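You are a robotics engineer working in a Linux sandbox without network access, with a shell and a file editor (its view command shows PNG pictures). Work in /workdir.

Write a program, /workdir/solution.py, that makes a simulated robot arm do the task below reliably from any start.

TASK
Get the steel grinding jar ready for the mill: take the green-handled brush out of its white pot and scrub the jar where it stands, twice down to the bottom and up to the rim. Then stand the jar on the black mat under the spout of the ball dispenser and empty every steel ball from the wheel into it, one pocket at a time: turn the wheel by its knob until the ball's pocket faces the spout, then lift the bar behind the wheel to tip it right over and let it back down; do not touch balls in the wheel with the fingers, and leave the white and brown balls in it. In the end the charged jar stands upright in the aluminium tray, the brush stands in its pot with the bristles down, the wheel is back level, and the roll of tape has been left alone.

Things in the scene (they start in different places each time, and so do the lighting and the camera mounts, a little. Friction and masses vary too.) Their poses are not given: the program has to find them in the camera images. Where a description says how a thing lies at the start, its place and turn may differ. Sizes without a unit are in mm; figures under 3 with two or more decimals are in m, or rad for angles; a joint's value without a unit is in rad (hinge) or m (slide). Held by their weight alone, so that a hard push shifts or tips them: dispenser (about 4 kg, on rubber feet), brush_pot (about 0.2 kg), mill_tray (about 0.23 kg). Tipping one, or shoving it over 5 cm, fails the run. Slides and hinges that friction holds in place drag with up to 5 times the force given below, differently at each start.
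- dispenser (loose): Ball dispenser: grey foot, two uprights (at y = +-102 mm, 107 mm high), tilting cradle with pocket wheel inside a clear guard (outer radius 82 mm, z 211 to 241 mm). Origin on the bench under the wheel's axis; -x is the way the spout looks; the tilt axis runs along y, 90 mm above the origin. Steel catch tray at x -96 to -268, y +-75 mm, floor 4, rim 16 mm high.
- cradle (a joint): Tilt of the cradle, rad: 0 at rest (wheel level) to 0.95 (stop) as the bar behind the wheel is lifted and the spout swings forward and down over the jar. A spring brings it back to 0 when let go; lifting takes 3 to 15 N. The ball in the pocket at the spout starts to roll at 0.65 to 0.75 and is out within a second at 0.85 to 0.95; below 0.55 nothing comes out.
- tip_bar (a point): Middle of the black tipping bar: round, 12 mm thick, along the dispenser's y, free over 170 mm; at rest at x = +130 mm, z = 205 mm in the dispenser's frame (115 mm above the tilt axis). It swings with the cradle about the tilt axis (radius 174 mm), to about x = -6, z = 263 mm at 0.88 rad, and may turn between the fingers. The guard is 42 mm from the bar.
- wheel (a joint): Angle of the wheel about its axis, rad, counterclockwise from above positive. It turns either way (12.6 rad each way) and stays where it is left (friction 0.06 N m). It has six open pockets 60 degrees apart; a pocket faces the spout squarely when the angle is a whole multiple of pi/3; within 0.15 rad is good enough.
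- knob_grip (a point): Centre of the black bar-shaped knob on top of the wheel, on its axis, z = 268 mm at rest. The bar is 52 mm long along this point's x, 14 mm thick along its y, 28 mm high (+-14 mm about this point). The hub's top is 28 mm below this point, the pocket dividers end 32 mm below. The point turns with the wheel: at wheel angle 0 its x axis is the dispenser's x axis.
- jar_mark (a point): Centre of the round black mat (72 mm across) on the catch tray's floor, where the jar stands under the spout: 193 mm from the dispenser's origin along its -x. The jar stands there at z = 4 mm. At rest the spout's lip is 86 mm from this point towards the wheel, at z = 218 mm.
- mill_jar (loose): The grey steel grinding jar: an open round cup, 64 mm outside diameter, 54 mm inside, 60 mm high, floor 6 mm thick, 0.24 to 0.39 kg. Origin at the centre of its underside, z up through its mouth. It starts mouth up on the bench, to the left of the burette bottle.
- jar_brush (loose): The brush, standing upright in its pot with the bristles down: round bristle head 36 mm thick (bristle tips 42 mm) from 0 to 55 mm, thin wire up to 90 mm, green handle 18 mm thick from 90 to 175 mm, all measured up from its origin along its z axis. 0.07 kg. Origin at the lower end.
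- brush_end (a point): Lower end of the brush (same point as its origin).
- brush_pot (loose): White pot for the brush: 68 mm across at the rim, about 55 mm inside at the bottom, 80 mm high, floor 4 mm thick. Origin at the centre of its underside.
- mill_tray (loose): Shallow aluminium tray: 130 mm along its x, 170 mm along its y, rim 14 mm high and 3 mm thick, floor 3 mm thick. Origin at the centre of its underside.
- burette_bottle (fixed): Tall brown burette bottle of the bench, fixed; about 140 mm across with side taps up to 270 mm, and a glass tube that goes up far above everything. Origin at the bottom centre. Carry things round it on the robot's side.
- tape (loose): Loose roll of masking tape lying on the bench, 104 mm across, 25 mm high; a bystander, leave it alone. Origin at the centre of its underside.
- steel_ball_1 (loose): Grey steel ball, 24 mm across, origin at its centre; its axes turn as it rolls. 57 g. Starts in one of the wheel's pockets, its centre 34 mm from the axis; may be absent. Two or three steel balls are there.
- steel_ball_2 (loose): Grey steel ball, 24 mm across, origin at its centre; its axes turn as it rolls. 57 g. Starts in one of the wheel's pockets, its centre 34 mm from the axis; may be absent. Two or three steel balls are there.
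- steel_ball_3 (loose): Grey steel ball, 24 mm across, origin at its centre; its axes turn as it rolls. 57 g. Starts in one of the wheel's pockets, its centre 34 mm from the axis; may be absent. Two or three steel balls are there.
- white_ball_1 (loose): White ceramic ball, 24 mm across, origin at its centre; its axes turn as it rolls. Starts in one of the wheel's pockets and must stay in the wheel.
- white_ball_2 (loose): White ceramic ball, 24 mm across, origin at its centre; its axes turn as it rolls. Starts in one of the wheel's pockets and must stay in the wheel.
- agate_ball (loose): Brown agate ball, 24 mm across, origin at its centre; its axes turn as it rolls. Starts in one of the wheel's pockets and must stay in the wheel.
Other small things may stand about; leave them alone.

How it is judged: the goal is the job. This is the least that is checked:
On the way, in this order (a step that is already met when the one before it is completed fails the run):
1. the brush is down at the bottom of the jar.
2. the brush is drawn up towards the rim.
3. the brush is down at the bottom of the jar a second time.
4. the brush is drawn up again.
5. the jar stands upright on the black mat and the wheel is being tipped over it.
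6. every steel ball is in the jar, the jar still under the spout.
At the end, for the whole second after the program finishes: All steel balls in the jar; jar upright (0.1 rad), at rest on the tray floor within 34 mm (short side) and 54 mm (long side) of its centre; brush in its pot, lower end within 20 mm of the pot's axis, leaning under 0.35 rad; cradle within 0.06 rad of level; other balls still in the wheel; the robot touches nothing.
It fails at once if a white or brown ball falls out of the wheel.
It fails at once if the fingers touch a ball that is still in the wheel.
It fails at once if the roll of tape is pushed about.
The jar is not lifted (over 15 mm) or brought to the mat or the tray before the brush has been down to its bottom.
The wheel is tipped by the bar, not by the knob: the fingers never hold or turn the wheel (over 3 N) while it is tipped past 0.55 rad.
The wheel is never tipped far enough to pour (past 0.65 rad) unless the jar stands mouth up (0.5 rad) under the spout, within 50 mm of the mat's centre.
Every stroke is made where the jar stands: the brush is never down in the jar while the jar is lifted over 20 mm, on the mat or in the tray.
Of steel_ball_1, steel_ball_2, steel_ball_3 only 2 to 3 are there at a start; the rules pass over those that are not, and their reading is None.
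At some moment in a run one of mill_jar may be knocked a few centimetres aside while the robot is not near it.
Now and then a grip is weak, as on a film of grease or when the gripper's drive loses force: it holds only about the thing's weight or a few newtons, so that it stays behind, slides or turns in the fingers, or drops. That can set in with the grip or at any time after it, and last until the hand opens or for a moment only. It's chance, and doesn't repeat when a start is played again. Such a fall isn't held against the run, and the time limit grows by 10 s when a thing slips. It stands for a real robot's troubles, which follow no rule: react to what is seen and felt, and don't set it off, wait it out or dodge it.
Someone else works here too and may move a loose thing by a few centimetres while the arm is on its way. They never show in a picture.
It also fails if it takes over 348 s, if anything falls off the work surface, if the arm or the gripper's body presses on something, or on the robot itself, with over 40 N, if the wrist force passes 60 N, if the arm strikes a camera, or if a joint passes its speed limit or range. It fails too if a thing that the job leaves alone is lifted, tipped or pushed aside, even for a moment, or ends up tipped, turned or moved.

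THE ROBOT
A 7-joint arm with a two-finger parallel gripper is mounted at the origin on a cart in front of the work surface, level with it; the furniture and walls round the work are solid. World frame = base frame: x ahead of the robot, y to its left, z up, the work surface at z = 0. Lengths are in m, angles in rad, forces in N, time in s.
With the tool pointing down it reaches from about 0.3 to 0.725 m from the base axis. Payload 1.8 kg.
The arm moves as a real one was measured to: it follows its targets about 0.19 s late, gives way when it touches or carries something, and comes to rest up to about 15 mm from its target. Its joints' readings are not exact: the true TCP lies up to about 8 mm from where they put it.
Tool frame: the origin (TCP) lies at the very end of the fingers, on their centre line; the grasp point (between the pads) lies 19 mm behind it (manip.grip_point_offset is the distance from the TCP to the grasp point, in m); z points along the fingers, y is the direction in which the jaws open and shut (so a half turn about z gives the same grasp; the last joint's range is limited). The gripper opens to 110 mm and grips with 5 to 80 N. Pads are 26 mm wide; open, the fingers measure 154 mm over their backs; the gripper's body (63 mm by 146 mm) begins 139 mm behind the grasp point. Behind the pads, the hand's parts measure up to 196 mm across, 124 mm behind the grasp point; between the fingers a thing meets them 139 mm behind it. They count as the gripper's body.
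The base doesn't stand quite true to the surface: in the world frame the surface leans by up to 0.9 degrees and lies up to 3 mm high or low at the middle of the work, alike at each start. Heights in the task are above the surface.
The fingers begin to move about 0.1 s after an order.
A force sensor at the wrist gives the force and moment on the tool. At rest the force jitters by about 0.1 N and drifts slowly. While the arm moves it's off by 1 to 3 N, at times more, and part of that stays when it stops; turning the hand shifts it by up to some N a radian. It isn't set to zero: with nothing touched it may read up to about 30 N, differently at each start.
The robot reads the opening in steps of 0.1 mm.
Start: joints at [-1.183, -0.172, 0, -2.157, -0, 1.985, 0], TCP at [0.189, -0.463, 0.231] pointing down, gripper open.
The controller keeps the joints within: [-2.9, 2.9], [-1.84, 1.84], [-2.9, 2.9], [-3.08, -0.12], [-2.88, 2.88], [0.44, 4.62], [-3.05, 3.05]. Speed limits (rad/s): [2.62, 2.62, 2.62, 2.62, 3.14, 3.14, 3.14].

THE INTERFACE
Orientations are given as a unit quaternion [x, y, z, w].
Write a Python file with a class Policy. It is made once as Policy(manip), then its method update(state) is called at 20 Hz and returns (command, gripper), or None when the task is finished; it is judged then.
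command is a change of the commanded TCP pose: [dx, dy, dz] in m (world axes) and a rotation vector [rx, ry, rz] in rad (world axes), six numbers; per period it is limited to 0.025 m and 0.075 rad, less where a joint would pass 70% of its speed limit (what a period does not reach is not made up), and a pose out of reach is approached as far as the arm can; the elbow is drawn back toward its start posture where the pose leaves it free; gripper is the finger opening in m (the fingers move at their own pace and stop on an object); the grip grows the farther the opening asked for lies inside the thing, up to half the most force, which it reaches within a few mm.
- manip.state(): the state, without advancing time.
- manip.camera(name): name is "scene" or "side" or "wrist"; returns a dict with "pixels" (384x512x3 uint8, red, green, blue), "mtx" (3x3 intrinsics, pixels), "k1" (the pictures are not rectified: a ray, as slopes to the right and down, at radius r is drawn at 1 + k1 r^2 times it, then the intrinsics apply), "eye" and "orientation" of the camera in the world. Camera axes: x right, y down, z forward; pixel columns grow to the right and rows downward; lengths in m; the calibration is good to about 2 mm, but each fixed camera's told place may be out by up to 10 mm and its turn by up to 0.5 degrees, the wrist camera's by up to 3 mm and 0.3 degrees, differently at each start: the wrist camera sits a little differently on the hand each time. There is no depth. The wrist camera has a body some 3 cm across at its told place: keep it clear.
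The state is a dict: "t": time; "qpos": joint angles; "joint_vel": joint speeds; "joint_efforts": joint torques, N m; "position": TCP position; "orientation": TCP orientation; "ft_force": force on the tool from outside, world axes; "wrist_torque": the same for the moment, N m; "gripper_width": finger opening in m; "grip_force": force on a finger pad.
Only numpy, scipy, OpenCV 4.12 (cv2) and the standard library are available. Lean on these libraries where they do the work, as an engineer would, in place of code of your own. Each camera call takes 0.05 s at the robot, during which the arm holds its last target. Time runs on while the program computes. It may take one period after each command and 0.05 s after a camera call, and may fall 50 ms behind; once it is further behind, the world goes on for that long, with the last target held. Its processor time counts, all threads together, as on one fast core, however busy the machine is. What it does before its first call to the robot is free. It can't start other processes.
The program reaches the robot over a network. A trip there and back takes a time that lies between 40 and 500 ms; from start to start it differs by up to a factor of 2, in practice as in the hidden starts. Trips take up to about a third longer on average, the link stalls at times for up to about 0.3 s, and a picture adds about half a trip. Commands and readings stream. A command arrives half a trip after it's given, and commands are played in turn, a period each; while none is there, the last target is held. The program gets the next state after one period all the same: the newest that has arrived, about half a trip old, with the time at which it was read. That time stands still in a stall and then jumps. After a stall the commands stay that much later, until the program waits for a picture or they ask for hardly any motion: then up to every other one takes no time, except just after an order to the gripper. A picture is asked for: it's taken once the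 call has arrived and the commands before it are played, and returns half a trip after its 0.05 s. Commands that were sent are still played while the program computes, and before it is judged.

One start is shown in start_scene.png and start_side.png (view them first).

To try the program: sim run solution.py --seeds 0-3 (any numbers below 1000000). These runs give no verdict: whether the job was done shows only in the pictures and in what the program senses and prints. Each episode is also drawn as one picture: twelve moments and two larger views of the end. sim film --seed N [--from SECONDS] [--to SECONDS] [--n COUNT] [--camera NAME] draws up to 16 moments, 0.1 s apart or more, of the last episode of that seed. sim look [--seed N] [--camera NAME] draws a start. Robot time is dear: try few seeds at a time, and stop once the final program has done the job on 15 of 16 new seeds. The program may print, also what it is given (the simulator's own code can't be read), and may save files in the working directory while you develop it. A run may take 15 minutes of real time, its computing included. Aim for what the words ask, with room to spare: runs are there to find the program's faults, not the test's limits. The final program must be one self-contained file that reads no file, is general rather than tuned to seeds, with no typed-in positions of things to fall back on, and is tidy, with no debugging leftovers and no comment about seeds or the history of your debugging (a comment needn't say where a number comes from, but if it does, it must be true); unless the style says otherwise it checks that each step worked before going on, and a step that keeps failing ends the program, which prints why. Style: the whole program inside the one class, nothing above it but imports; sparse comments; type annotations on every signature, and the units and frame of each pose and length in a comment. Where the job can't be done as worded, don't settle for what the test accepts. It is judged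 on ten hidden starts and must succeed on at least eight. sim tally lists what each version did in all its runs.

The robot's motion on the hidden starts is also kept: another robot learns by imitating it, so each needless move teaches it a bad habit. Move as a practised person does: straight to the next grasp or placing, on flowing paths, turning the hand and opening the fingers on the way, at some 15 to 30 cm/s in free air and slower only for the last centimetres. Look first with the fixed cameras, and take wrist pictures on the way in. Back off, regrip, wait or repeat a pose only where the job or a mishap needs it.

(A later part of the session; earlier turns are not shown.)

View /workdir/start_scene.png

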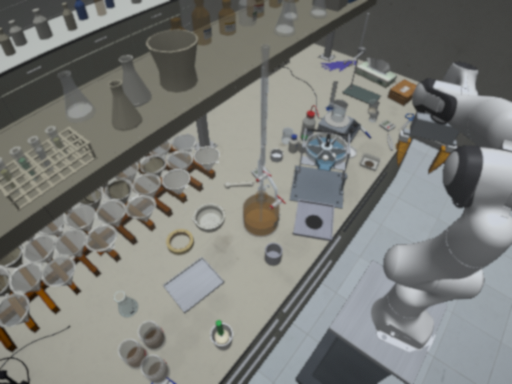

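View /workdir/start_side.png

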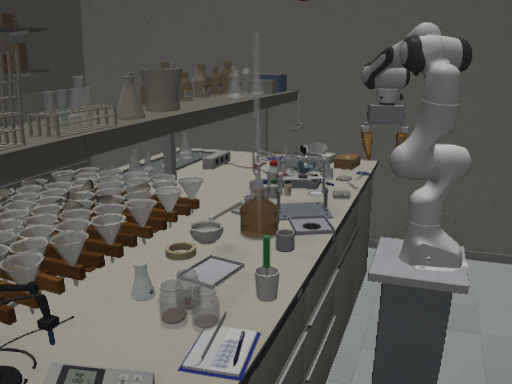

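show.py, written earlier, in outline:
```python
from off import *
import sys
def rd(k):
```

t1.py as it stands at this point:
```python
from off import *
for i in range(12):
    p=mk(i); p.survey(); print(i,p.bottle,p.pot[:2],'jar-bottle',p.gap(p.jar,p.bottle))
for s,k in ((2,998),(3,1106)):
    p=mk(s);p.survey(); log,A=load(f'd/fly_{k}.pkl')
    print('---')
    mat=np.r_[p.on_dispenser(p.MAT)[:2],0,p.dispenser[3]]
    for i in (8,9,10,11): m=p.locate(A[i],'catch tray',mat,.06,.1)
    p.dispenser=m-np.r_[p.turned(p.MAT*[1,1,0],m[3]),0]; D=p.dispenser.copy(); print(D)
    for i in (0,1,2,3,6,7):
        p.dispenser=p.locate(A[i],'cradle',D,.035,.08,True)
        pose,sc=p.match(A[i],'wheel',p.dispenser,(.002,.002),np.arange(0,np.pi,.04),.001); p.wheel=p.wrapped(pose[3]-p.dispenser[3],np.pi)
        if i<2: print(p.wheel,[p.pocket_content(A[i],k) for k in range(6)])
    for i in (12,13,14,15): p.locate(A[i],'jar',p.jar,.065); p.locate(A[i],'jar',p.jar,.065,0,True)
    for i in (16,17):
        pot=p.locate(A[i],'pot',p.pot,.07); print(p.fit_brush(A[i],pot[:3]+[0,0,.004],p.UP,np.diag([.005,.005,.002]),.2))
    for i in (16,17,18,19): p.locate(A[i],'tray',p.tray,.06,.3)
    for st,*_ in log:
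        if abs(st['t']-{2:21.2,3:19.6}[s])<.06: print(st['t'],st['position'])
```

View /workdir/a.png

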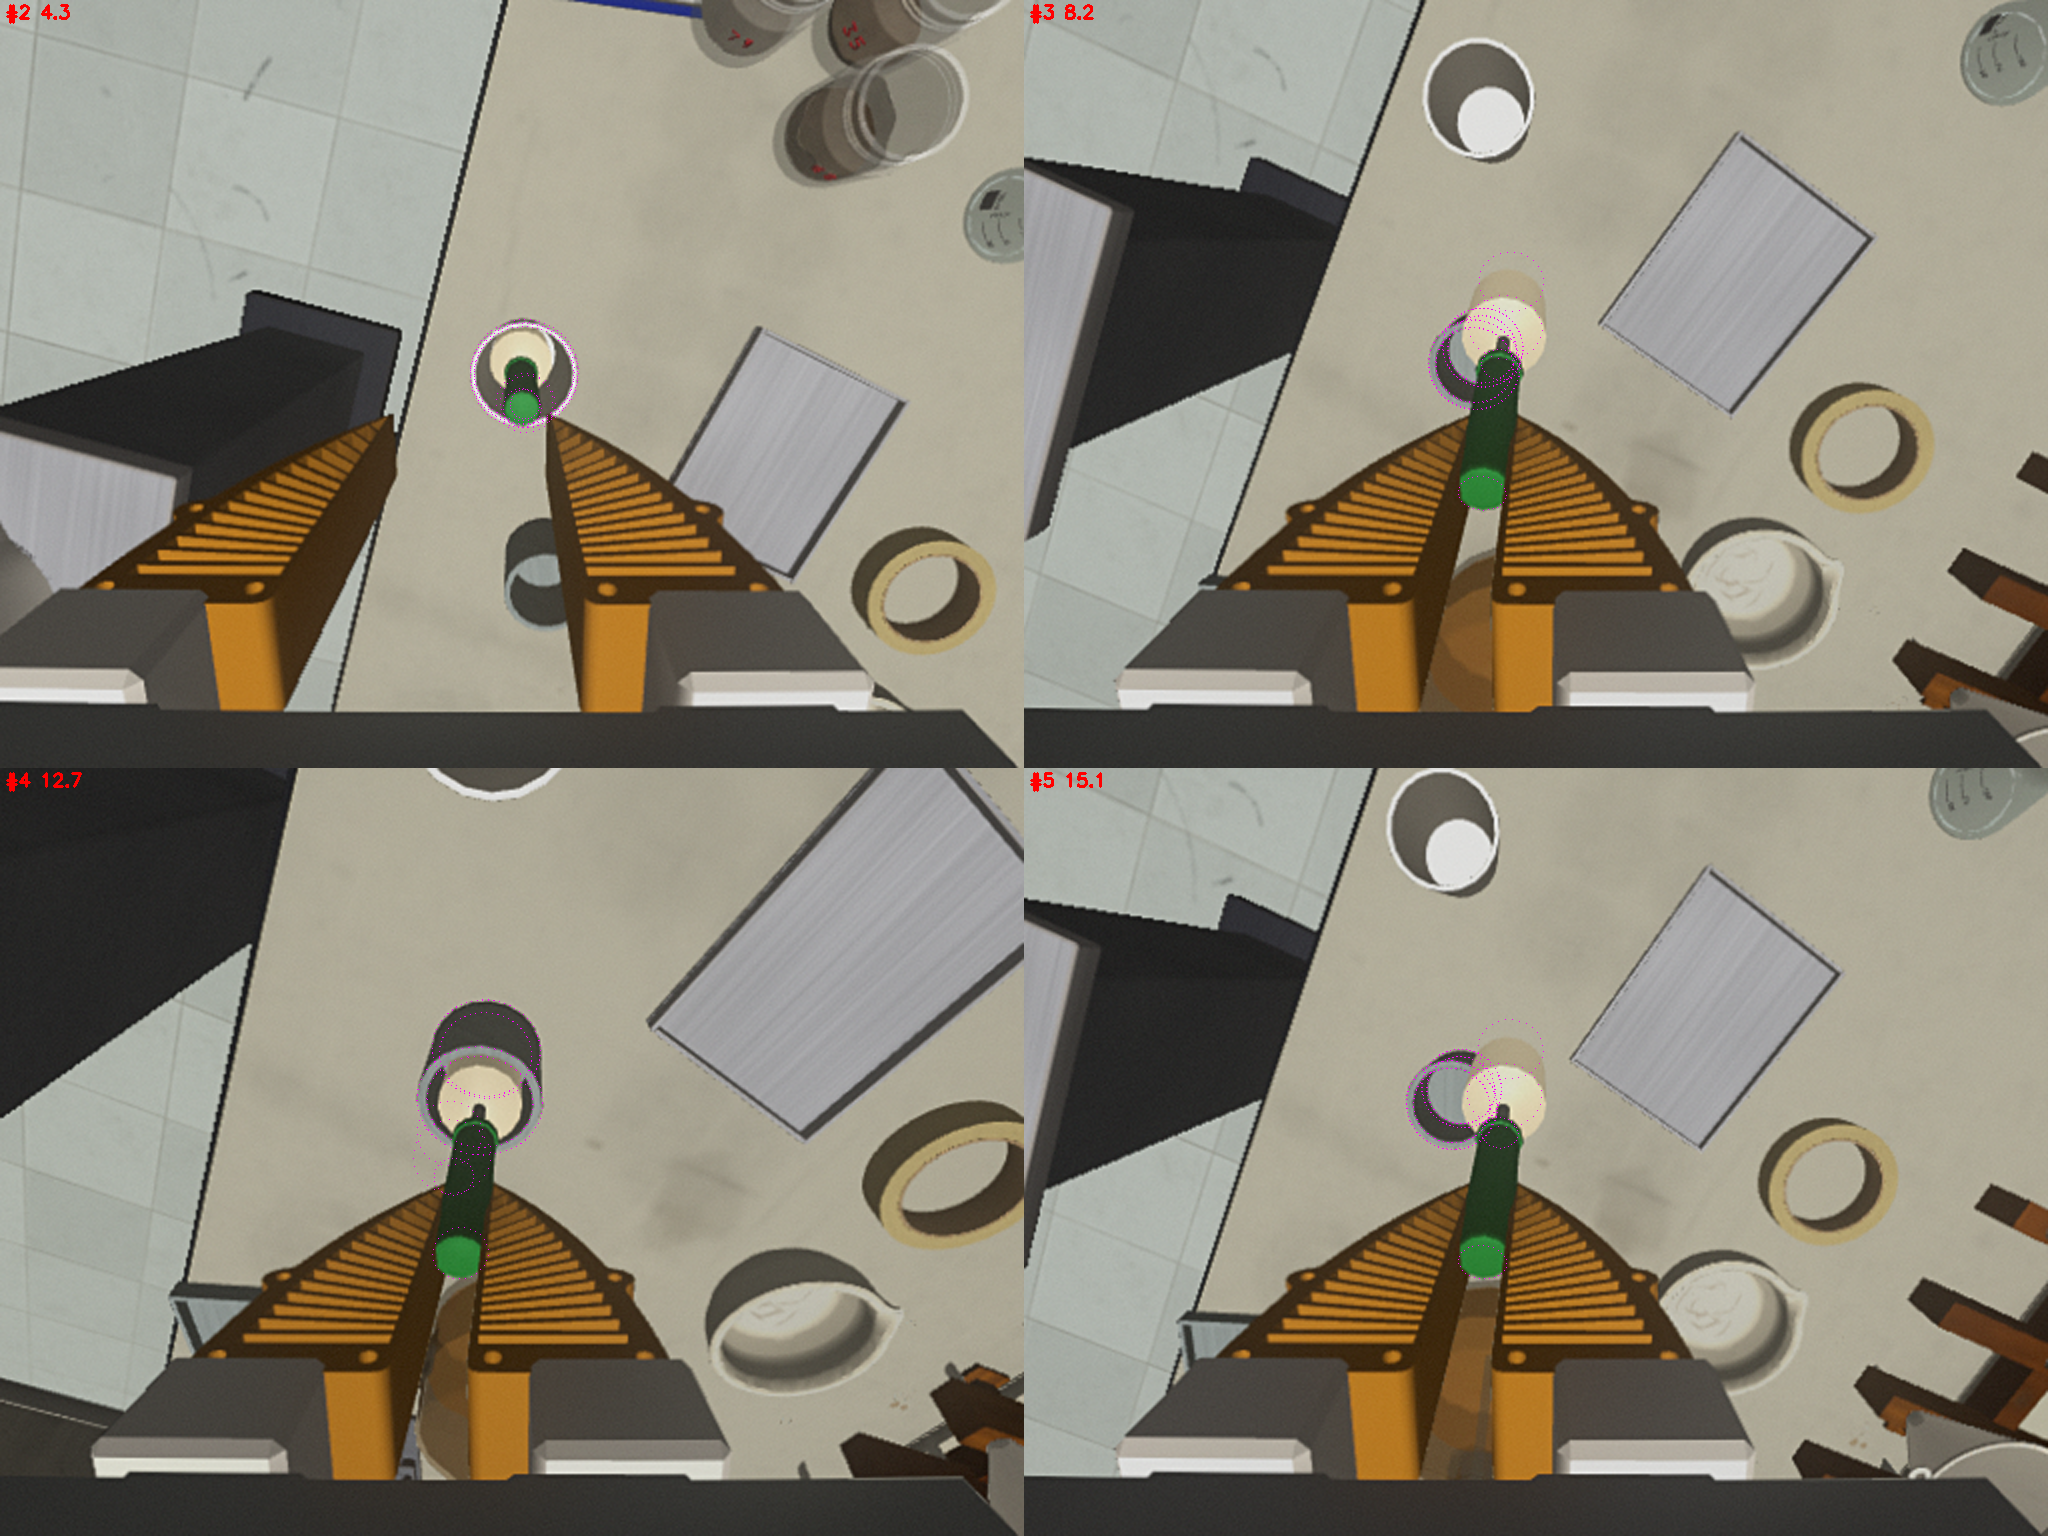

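```bash
cd /workdir && cat off.py util.py; cat > t1.py <<'E'
from show import *
L,P,T=rd('10289'); p=mk(); ims=[]
for i in (2,3,4,5):
    c=P[i]; g=p.green(c); im=c['pixels'].copy(); a=up(im[130:270,190:310],4); im[g]=(255,0,255); ims+= [a,up(im[130:270,190:310],4)]
    print(c['pixels'][185:245:5,236])
save('a.png',grid(ims,4))
E
python3 t1.py
```

View /workdir/a.png

```text
from util import *
import time, solution
np.set_printoptions(precision=4,suppress=True,linewidth=170)
class M:
    def __init__(s,d): s.d=d
    def state(s): return s.d['st']
    def camera(s,n): return s.d[n]
def mk(i=0):
    p=solution.Policy(M(load(f'd/s{i}.pkl'))); p.note=print
    om=p.match
    def m(c,n,*a,**k):
        t=time.process_time(); r=om(c,n,*a,**k); print('   ',n,r[0],round(r[1],2),'t',round(time.process_time()-t,2)); return r
    p.match=m; return p
import numpy as np, cv2, pickle
from scipy.spatial.transform import Rotation as R
def load(f): return pickle.load(open(f,'rb'))
def proj(c,P):
    P=np.asarray(P,float); q=(P-c['eye'])@R.from_quat(c['orientation']).as_matrix()
    s=q[...,:2]/q[...,2:]; s=s*(1+c['k1']*(s**2).sum(-1,keepdims=True))
    return s*c['mtx'][0,0]+c['mtx'][:2,2]
def ortho(c,x0,x1,y0,y1,z=0,res=0.001):
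    xs=np.arange(x1,x0,-res); ys=np.arange(y1,y0,-res)
    X,Y=np.meshgrid(xs,ys,indexing='ij'); uv=proj(c,np.stack([X,Y,np.full_like(X,z)],-1)).astype(np.float32)
    return cv2.remap(c['pixels'],uv[...,0],uv[...,1],cv2.INTER_CUBIC)
def save(f,im): cv2.imwrite(f,im[...,::-1])
def up(im,k): return cv2.resize(im,None,fx=k,fy=k,interpolation=cv2.INTER_CUBIC)
def grid(ims,n):
    ims=list(ims)
    while len(ims)%n: ims.append(np.zeros_like(ims[0]))
    return np.vstack([np.hstack(ims[i:i+n]) for i in range(0,len(ims),n)])
[[231 230 230]
 [230 231 230]
 [183 178 159]
 [179 176 155]
 [181 176 157]
 [181 175 157]
 [181 176 155]
 [180 177 159]
 [180 175 155]
 [182 177 156]
 [181 176 156]
 [183 178 158]]
[[ 43  63  39]
 [ 45  64  41]
 [ 42  61  38]
 [ 39  60  35]
 [ 41  61  37]
 [ 37  58  34]
 [ 36  57  34]
 [ 36  58  33]
 [ 31  53  26]
 [ 36  57  30]
 [ 39  90  38]
 [ 43 133  52]]
[[ 38  51  32]
 [ 37  48  32]
 [ 37  50  35]
 [ 39  52  34]
 [ 38  50  31]
 [ 35  48  30]
 [ 33  48  28]
 [ 36  48  31]
 [ 31  43  25]
 [ 33  45  26]
 [ 34  70  30]
 [ 50 135  58]]
[[ 44  60  38]
 [ 40  57  35]
 [ 40  58  35]
 [ 37  58  33]
 [ 36  56  33]
 [ 36  54  31]
 [ 35  55  30]
 [ 38  55  30]
 [ 30  50  25]
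 [ 34  54  28]
 [ 41  90  41]
 [ 47 132  55]]
```

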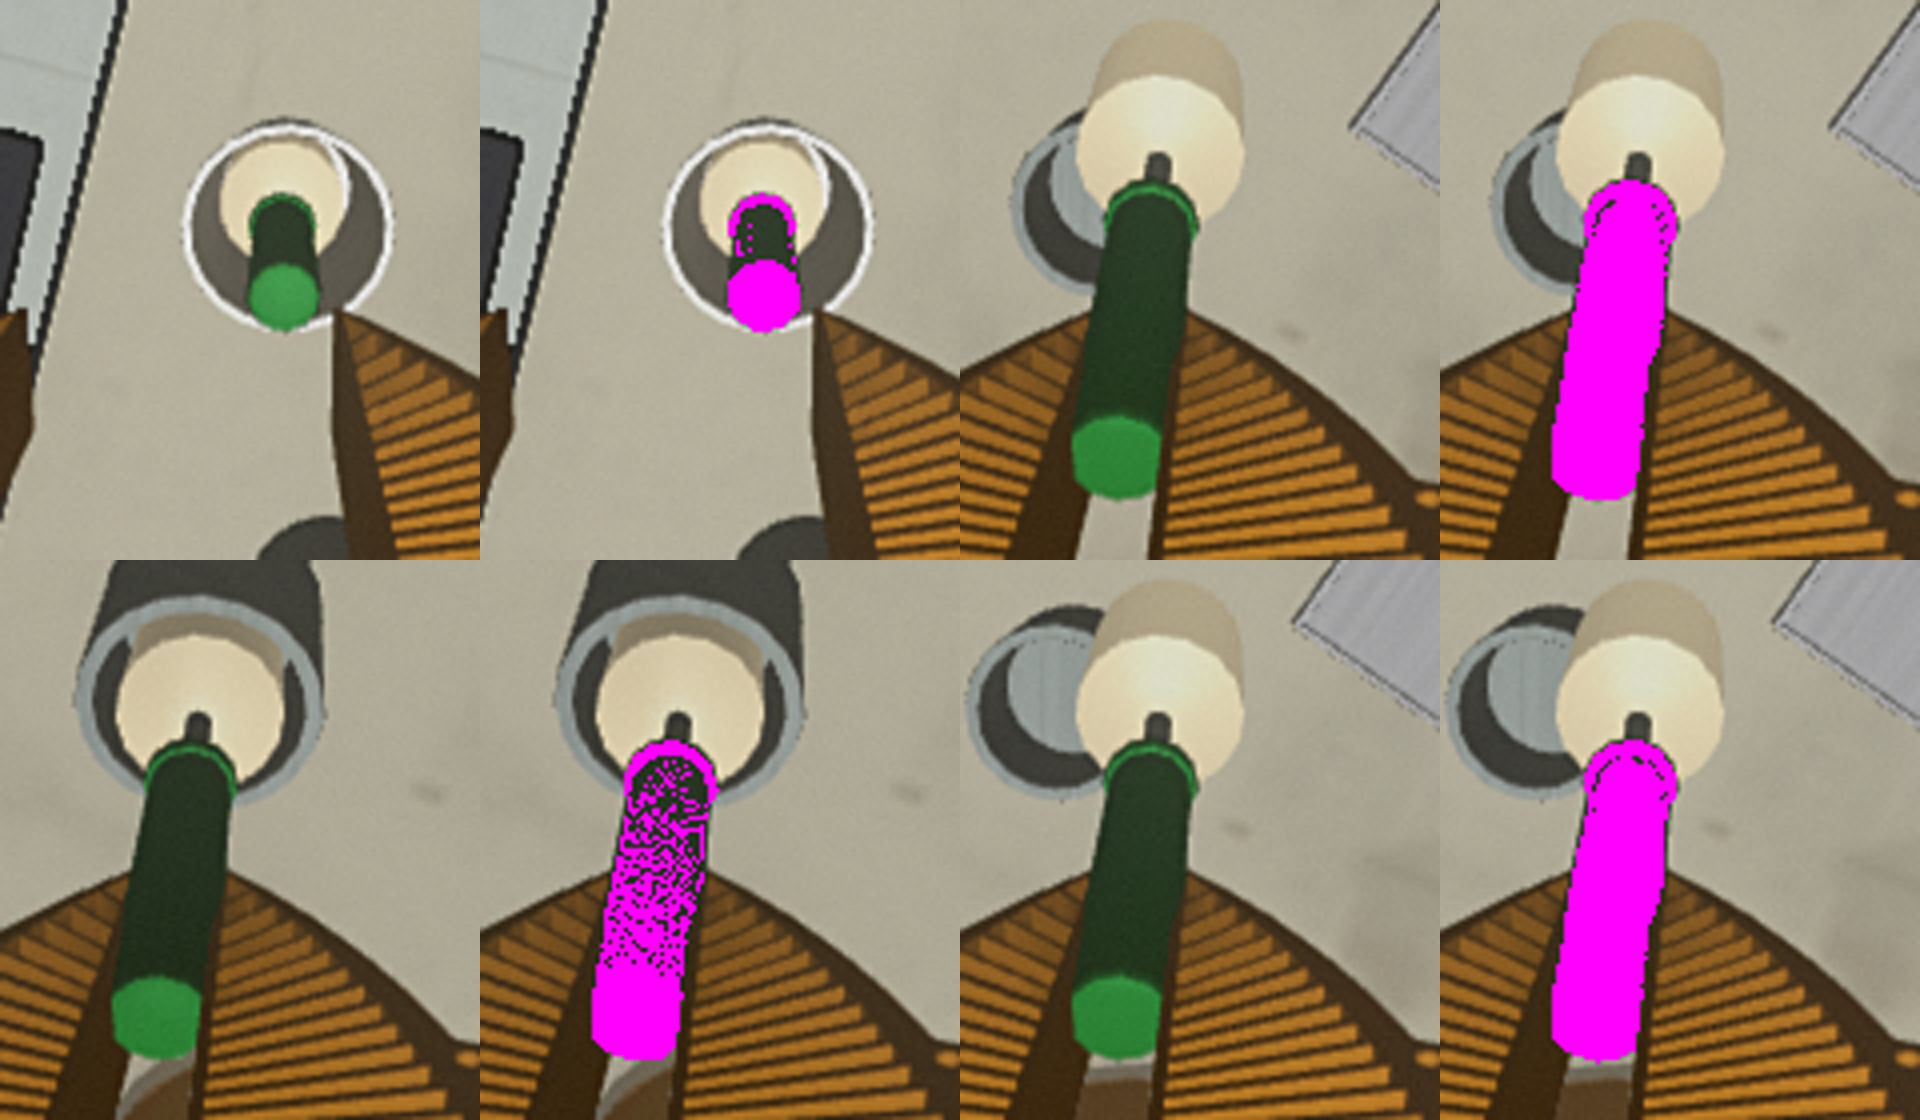

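```bash
cd /workdir && cat > t1.py <<'E'
from show import *
import glob
from scipy import ndimage
p=mk()
for f in sorted(glob.glob('d/run_*.pkl')):
    k=f[6:11]; L,P,T=rd(k); o=[]
    for c in P:
        for n,r in c['fits']:
            if n!='brush': continue
            px=cv2.blur(c['pixels'],(3,3)).astype(np.float32); g=px[...,1]; m=px[...,[0,2]].max(2)
            strong=p.green(c); mid=proj(c,r[0]+.14*r[1])
            res=[]
            for mask in (strong, strong|(g>1.1*m+2)):
                lab,n=ndimage.label(mask); lab=lab*strong; sz=np.bincount(lab.ravel())
                b=min([np.argwhere(lab==j)[:,::-1] for j in range(1,len(sz)) if sz[j]>60],key=lambda b:np.linalg.norm(b.mean(0)-mid))
                res.append(np.r_[b.min(0),b.max(0)])
            u,v=proj(c,r[0]+.125*r[1]).astype(int)
            o.append('%d/%.2f'%(np.abs(res[0]-res[1]).max(),(g[v,u]-2)/m[v,u]))
    print(k,o)
E
python3 t1.py; python3 show.py 11025 steps | tail -12;  python3 show.py 11025 log 25.5 30 2; sim film --seed 14 --from 22 --to 29.7 --n 8 --camera side; sim film --seed 14 --from 25 --to 29.7 --n 6 --camera scene
```

```text
08565 ['0/1.62', '1/1.39', '0/1.41', '1/1.38', '0/1.38', '0/1.40']
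09153 ['0/2.21', '0/2.33', '0/2.47', '0/2.33', '0/2.47', '0/2.28']
09224 ['0/2.38', '0/2.39', '0/2.37', '0/2.37', '0/2.31', '0/2.30']
09257 ['0/2.41', '0/2.39', '0/2.62', '0/2.56', '0/2.67', '0/2.35']
09277 ['0/2.61', '0/2.55', '0/2.53', '0/2.45', '0/2.50', '0/2.58']
09980 ['0/2.55', '0/2.50', '0/2.44', '0/2.59', '0/2.59', '0/2.48', '0/2.48']
10050 ['0/1.36', '0/1.47', '0/1.47', '0/1.47', '0/1.48', '0/1.43', '0/1.43']
10289 ['17/1.97', '0/1.49', '19/1.35', '0/1.45', '28/1.33', '0/1.62', '24/1.32', '0/1.54', '18/1.35']
10577 ['0/2.38', '0/2.58', '0/2.53', '0/2.53', '0/2.47', '0/2.35']
10936 ['0/1.58', '0/1.79', '0/1.74', '0/1.72', '0/1.69', '0/1.71']
11025 ['0/1.49', '0/1.75', '0/1.72', '0/1.70', '0/1.70', '0/1.72']
11063 ['0/2.48', '0/2.53', '0/2.50', '0/2.53', '0/2.52', '0/2.52']
11269 ['0/2.35', '0/2.32', '0/2.39', '0/2.39', '0/2.44', '0/2.39']
11273 ['0/2.52', '0/2.61', '0/2.53', '0/2.50', '0/2.58', '0/2.50']
11586 ['0/2.53', '0/2.58', '0/2.63', '0/2.55', '0/2.50', '0/2.61']
11608 ['0/1.56', '0/1.73', '0/1.69', '0/1.65', '0/1.74', '0/1.66']
12060 ['0/2.38', '0/2.41', '0/2.41', '0/2.60', '0/2.35', '0/2.22']
12368 ['0/1.36', '0/1.92', '0/2.04', '0/1.96', '0/1.85', '0/1.96']
12416 ['0/2.33', '0/2.33', '0/2.32', '0/2.27', '0/2.32', '0/2.22', '0/2.23']
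13.63 scrub_jar/wait [0.449 0.015 0.185 2.626 0.134] err [  0.   3. -29.] trim [-8.  3.  0.] F [-0.  1. -1.] w 15.2 g 40
13.78 scrub_jar/touch_down/move [0.449 0.015 0.184 2.626 0.134] err [ -0.   3. -12.] trim [0. 3. 0.] F [ 0.  0. -1.] w 15.2 g 40
15.41 stow_brush/carry_brush/move [0.448 0.015 0.133 2.626 0.125] err [ 2.  1. -0.] trim [-6.  4.  0.] F [-1.  0.  4.] w 15.2 g 40
17.96 stow_brush/aim_brush/move [0.456 0.385 0.252 2.626 0.125] err [ -7. -67.   6.] trim [-1.  0.  0.] F [ 1.  0. -0.] w 15.2 g 40
19.23 stow_brush/aim_brush/settle [0.458 0.383 0.218 2.626 0.126] err [-3. -4.  7.] trim [ 3. -2.  0.] F [ 0.  0. -1.] w 15.2 g 40
20.07 stow_brush/touch_down/move [0.458 0.383 0.217 2.626 0.126] err [ 0. -3.  0.] trim [7. 2. 0.] F [-0.  0. -1.] w 15.2 g 40
22.18 stow_brush/release [0.458 0.383 0.126 2.626 0.126] err [ 3. -1.  1.] trim [ 4. -1.  0.] F [-1. -0.  3.] w 15.2 g 40
22.91 jar_to_mat/take_jar/travel/move [0.458 0.383 0.127 2.626 0.126] err [ 3. -0. -0.] trim [ 3. -0.  0.] F [0. 0. 0.] w 37.4 g 0
25.86 jar_to_mat/take_jar/move [0.449 0.016 0.099 2.577 0.195] err [-1.  4. 26.] trim [ 0. -2.  0.] F [0. 1. 0.] w 100.0 g 0
27.99 back_off/release [ 0.467 -0.011  0.097  0.338  0.296] err [0. 0. 0.] trim [-1. -1.  0.] F [-3. 17. 30.] w 100.0 g 0
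28.04 back_off/move [ 0.467 -0.011  0.097  0.338  0.296] err [ 2. -3. -0.] trim [-1. -2.  0.] F [ 2. 10. 14.] w 100.0 g 0
28.89 jar_to_mat/take_jar/travel/move [ 0.467 -0.011  0.136  0.335  0.296] err [ -1.  14. -25.] trim [ -4. -13.   0.] F [-0. 15. -6.] w 100.0 g 0
25.51 take_jar/travel/move [0.449 0.016 0.119 2.586 0.195] err [-1.1  1.3 63.1] trim [-0.  0.  0.] F [ 0.2 -0.5 -0. ] w 100.0 g 0.0
25.59 take_jar/travel/move [0.449 0.016 0.108 2.586 0.195] err [-0.2  1.3 61.6] trim [-0. -0.  0.] F [ 0.4 -0.2 -0. ] w 100.0 g 0.0
25.70 take_jar/travel/move [0.449 0.016 0.101 2.586 0.195] err [-0.4  2.8 49.6] trim [-0. -1.  0.] F [0.3 0.8 0. ] w 100.0 g 0.0
25.81 take_jar/travel/move [0.449 0.016 0.099 2.586 0.195] err [-1.   3.6 33.3] trim [ 0. -2.  0.] F [-0.2  0.9  0. ] w 100.0 g 0.0
26.14 take_jar/move [0.449 0.016 0.099 2.558 0.196] err [-2.4  1.   0.7] trim [ 1. -2.  0.] F [ 0.2  0.5 -0.5] w 100.0 g 0.0
26.23 take_jar/move [0.449 0.014 0.098 2.493 0.199] err [-2.6  1.7  0.1] trim [ 1. -1.  0.] F [ 0.4  0.5 -0.3] w 100.0 g 0.0
26.34 take_jar/move [0.45  0.012 0.097 2.391 0.203] err [-3.   3.2  1.1] trim [ 1. -1.  0.] F [0.3 0.4 0.2] w 100.0 g 0.0
26.44 take_jar/move [0.451 0.01  0.096 2.261 0.209] err [-3.6  5.   2.5] trim [ 1. -1.  0.] F [-0.2  0.4 -0.5] w 100.0 g 0.0
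26.52 take_jar/move [0.451 0.007 0.095 2.131 0.215] err [-4.2  7.2  3.9] trim [ 2. -1.  0.] F [-0.3  0.5  0.2] w 100.0 g 0.0
26.64 take_jar/move [0.452 0.005 0.094 2.001 0.221] err [-4.3  9.8  4.9] trim [ 2. -1.  0.] F [0.  0.8 0.1] w 100.0 g 0.0
26.74 take_jar/move [0.453 0.002 0.093 1.872 0.227] err [-3.4 12.1  5.2] trim [ 2. -2.  0.] F [-0.8  0.2 -0.1] w 100.0 g 0.0
26.84 take_jar/move [ 0.454 -0.     0.092  1.742  0.233] err [-3.7 13.3  5.1] trim [ 2. -2.  0.] F [-0.9  0.1 -0.6] w 100.0 g 0.0
26.93 take_jar/move [ 0.455 -0.003  0.091  1.612  0.238] err [-3.9 14.   5.2] trim [ 2. -3.  0.] F [-0.4  0.1  0.2] w 100.0 g 0.0
27.04 take_jar/move [ 0.455 -0.005  0.09   1.482  0.244] err [-3.9 13.5  5.2] trim [ 2. -4.  0.] F [ 0.2 -0.1 -0.4] w 100.0 g 0.0
27.14 take_jar/move [ 0.456 -0.007  0.088  1.352  0.25 ] err [-3.8 12.4  5.5] trim [ 2. -4.  0.] F [-0.1  0.6  0.3] w 100.0 g 0.0
27.23 take_jar/move [ 0.457 -0.01   0.087  1.222  0.256] err [-3.5 11.4  6. ] trim [ 2. -4.  0.] F [-0.2  0.5 -0.3] w 100.0 g 0.0
27.34 take_jar/move [ 0.458 -0.012  0.086  1.092  0.262] err [-2.5  8.3  6.3] trim [ 2. -3.  0.] F [1.2 0.2 0.5] w 100.0 g 0.0
27.43 take_jar/move [ 0.458 -0.015  0.085  0.962  0.268] err [-1.8  5.8  6.8] trim [ 2. -2.  0.] F [-0.4  0.6  0.5] w 100.0 g 0.0
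27.53 take_jar/move [ 0.459 -0.017  0.084  0.833  0.273] err [-0.1  7.1  8. ] trim [ 1. -2.  0.] F [-3.1  7.2  5.6] w 100.0 g 4.1
27.64 take_jar/move [ 0.46  -0.02   0.083  0.703  0.279] err [-1.1 13.9 10. ] trim [ 1. -3.  0.] F [-1.6  7.6  5.1] w 100.0 g 2.2
27.73 take_jar/move [ 0.461 -0.022  0.082  0.573  0.285] err [-1.5 18.  12.1] trim [ 1. -5.  0.] F [-2.4  6.6  5.6] w 100.0 g 1.3
27.84 take_jar/move [ 0.461 -0.025  0.081  0.443  0.291] err [-0.4 20.4 14.5] trim [ 1. -6.  0.] F [-2.   7.5  6.7] w 100.0 g 1.5
27.93 take_jar/move [ 0.462 -0.027  0.078  0.338  0.296] err [ 2.  19.8 18.3] trim [ 0. -7.  0.] F [0.1 6.7 6.2] w 100.0 g 0.1
28.04 move [ 0.467 -0.011  0.097  0.338  0.296] err [ 2.4 -2.9 -0.1] trim [-1. -2.  0.] F [ 1.6  9.7 14.1] w 100.0 g 0.0
28.12 move [ 0.467 -0.011  0.1    0.338  0.296] err [ 5.5 -5.6 -2.8] trim [-2. -4.  0.] F [ 1.7 18.1  8.6] w 100.0 g 0.0
28.23 move [ 0.467 -0.011  0.105  0.338  0.296] err [ 8.4  3.7 -9.6] trim [-3. -6.  0.] F [ 1.8 14.4  2.9] w 100.0 g 0.0
28.32 move [ 0.467 -0.011  0.113  0.338  0.296] err [  7.1   9.7 -16.3] trim [-3. -8.  0.] F [ 0.2 12.3  1.3] w 100.0 g 0.0
28.43 move [ 0.467 -0.011  0.121  0.338  0.296] err [  5.5  12.7 -23.2] trim [-3. -8.  0.] F [ 1.2 13.  -1.9] w 100.0 g 0.0
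28.53 move [ 0.467 -0.011  0.128  0.338  0.296] err [  4.2  13.5 -29.8] trim [-4. -9.  0.] F [ 3.2 14.3 -4.4] w 100.0 g 0.0
28.62 move [ 0.467 -0.011  0.133  0.338  0.296] err [  3.3  13.5 -33.2] trim [ -4. -10.   0.] F [ 2.8 13.4 -4.4] w 100.0 g 0.0
28.74 move [ 0.467 -0.011  0.136  0.338  0.296] err [  1.6  13.5 -31.8] trim [ -4. -11.   0.] F [ 0.6 14.9 -5.8] w 100.0 g 0.0
28.84 move [ 0.467 -0.011  0.137  0.338  0.296] err [ -0.2  13.8 -28.4] trim [ -4. -12.   0.] F [ 0.1 15.  -6. ] w 100.0 g 0.0
picture: /workdir/pics/part_2_14.png
picture: /workdir/pics/part_3_14.png
```

View /workdir/pics/part_2_14.png

View /workdir/pics/part_3_14.png

```bash
cd /workdir && python3 show.py 11025 pics 0 1 3 8
```

View /workdir/a.png

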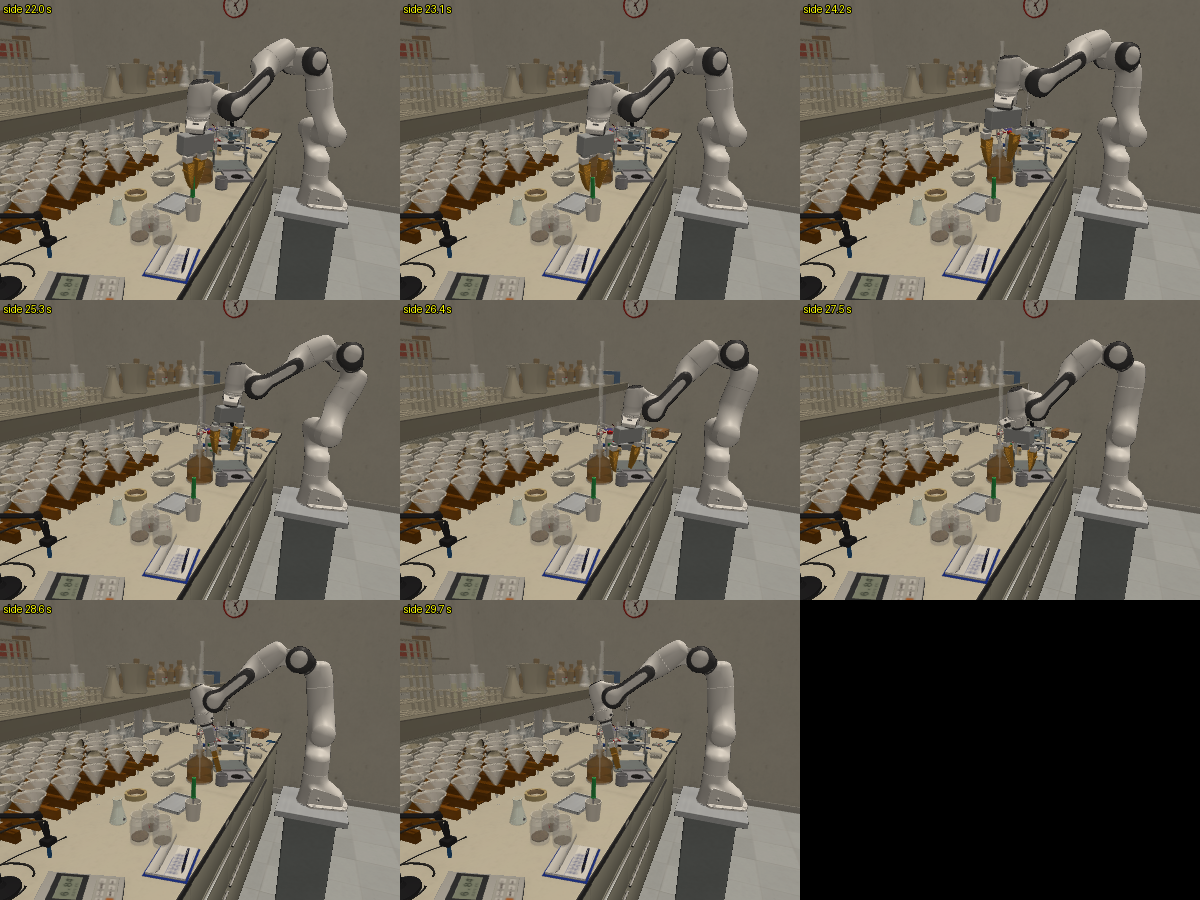

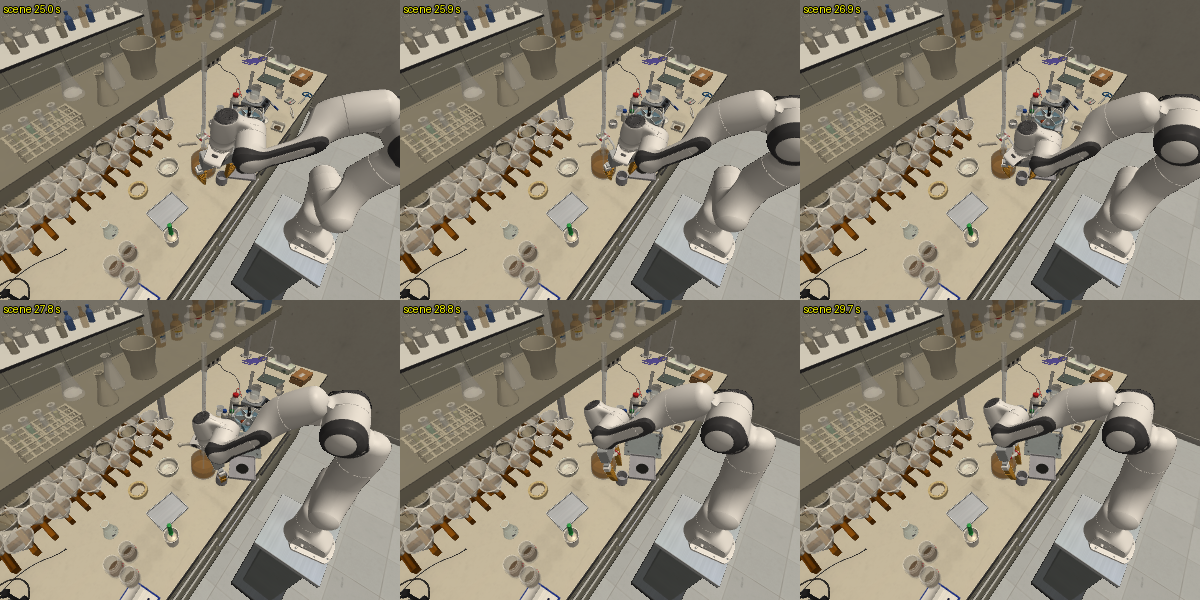

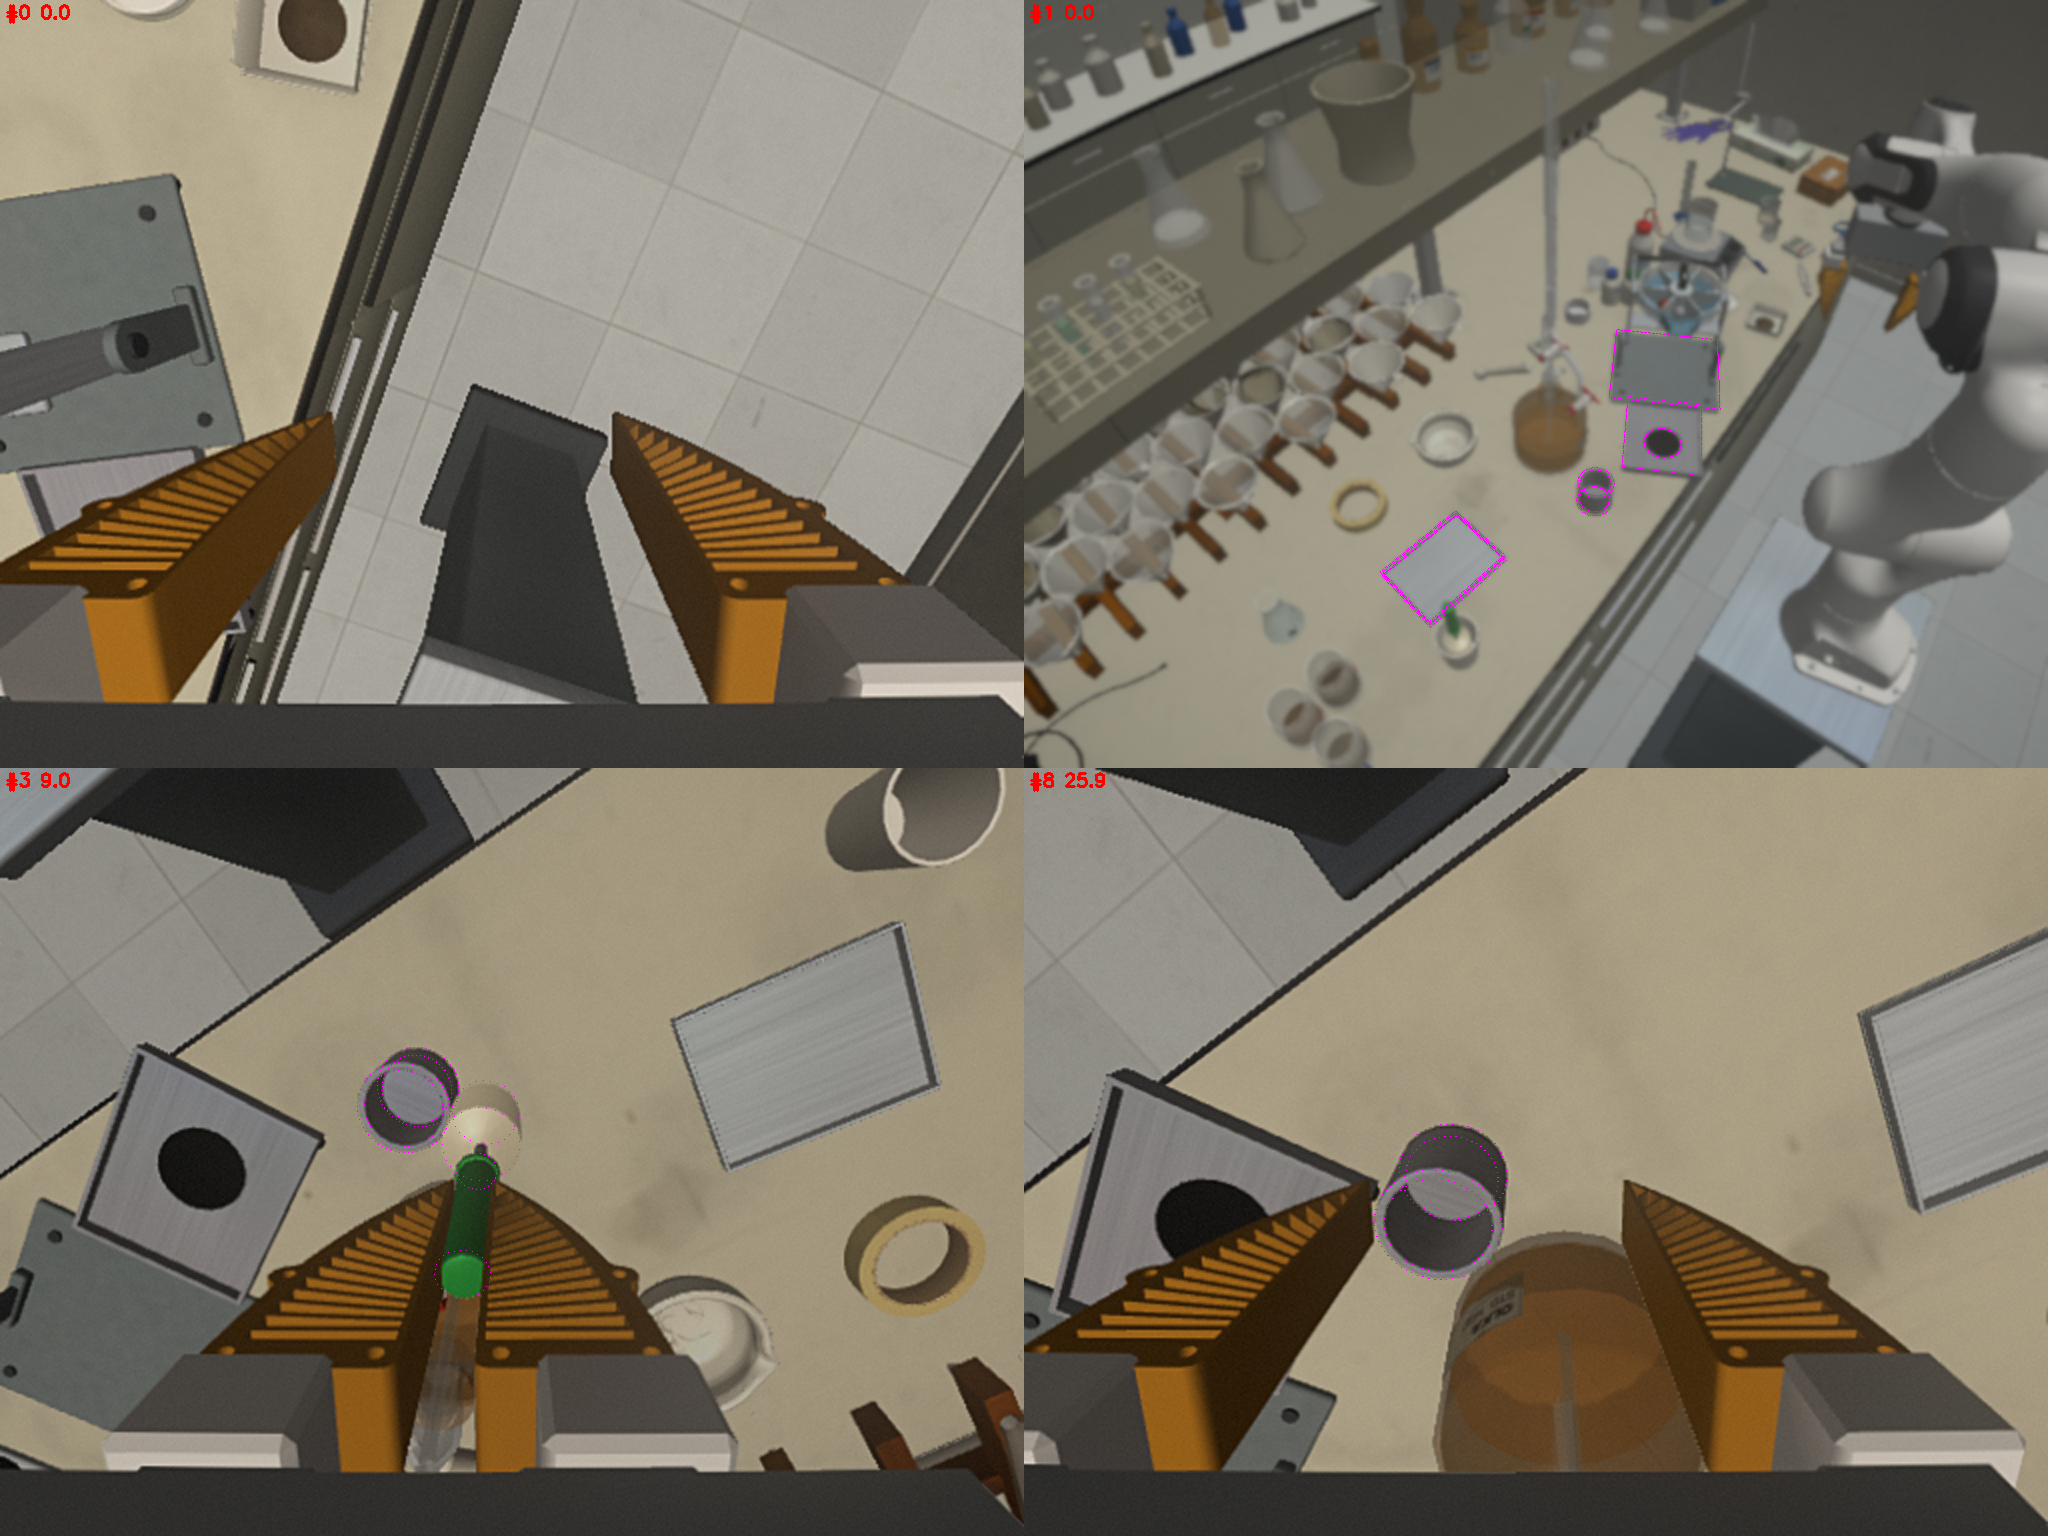

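```bash
cd /workdir && cat > t2.py <<'E'
from show import *
import glob
p=mk(); p.survey(); print(p.mount[0])
ims=[]
for f in sorted(glob.glob('d/run_*.pkl')):
    k=f[6:11]; L,P,T=rd(k)
    print(k,[(t.split()[0],t.split('score ')[1][:4]) for t in T if 'wrist ball' in t], 'q7 %.2f'%max(abs(l[0]['qpos'][6]) for l in L), '%.0f'%L[-1][0]['t'])
    b=[c for c in P if any(n=='ball' for n,_ in c['fits'])]
    if b:
        c=b[-1]; j=[r for n,r in c['fits'] if n=='jar'][-1]; u,v=proj(c,j[:3]+[0,0,.03]).astype(int)
        im=up(c['pixels'][v-50:v+50,u-50:u+50],3).copy(); cv2.putText(im,k,(5,18),0,.6,(255,0,0),2); ims.append(im)
save('a.png',grid(ims,6))
E
python3 t2.py
```

View /workdir/a.png

```text
    mat [ 0.4272 -0.2207  0.      0.    ] 0.89 t 0.02
    tray and foot [ 0.4241 -0.22    0.     -1.5179] 0.52 t 0.03
    tray [0.5178 0.3864 0.     0.0343] 0.69 t 0.49
    jar [0.4093 0.2214 0.     0.    ] 0.65 t 0.03
[ 0.0784  0.0166 -0.2212]
08565 [('37.3', '0.31'), ('37.3', '0.31'), ('74.9', '0.89'), ('74.9', '0.65')] q7 2.57 85
09153 [('79.9', '0.77'), ('79.9', '0.68'), ('79.9', '0.65')] q7 2.47 90
09224 [('43.3', '0.28'), ('43.3', '0.28'), ('80.4', '0.90'), ('80.4', '0.78')] q7 2.45 90
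09257 [('71.8', '1.00'), ('71.8', '0.96'), ('93.5', '0.83'), ('93.5', '0.77')] q7 2.73 103
09277 [('42.9', '0.33'), ('42.9', '0.33'), ('42.9', '0.33'), ('95.6', '0.87'), ('95.6', '0.78'), ('95.6', '0.67')] q7 2.68 104
09980 [] q7 2.56 120
10050 [] q7 2.22 53
10289 [] q7 1.74 35
10577 [] q7 2.17 96
10936 [('73.3', '0.88'), ('73.3', '0.58'), ('73.3', '0.28'), ('93.7', '0.88'), ('93.7', '0.79'), ('93.7', '0.64')] q7 2.54 104
11025 [] q7 2.47 29
11063 [] q7 2.51 93
11269 [('36.6', '0.28'), ('36.6', '0.28'), ('36.6', '0.28'), ('94.7', '0.89'), ('94.7', '0.55'), ('94.7', '0.47')] q7 2.44 104
11273 [('40.4', '0.31'), ('40.4', '0.31'), ('40.4', '0.31'), ('91.6', '0.91'), ('91.6', '0.70'), ('91.6', '0.68')] q7 2.57 101
11586 [('37.1', '0.31'), ('37.1', '0.31'), ('37.1', '0.31'), ('91.5', '0.89'), ('91.5', '0.67'), ('91.5', '0.51')] q7 2.68 101
11608 [('69.3', '0.90'), ('69.3', '0.70')] q7 2.39 80
12060 [('73.8', '0.85'), ('73.8', '0.67'), ('73.8', '0.55')] q7 2.24 83
12368 [] q7 2.65 103
12416 [('86.8', '0.88'), ('86.8', '0.60'), ('86.8', '0.59')] q7 2.65 97
```

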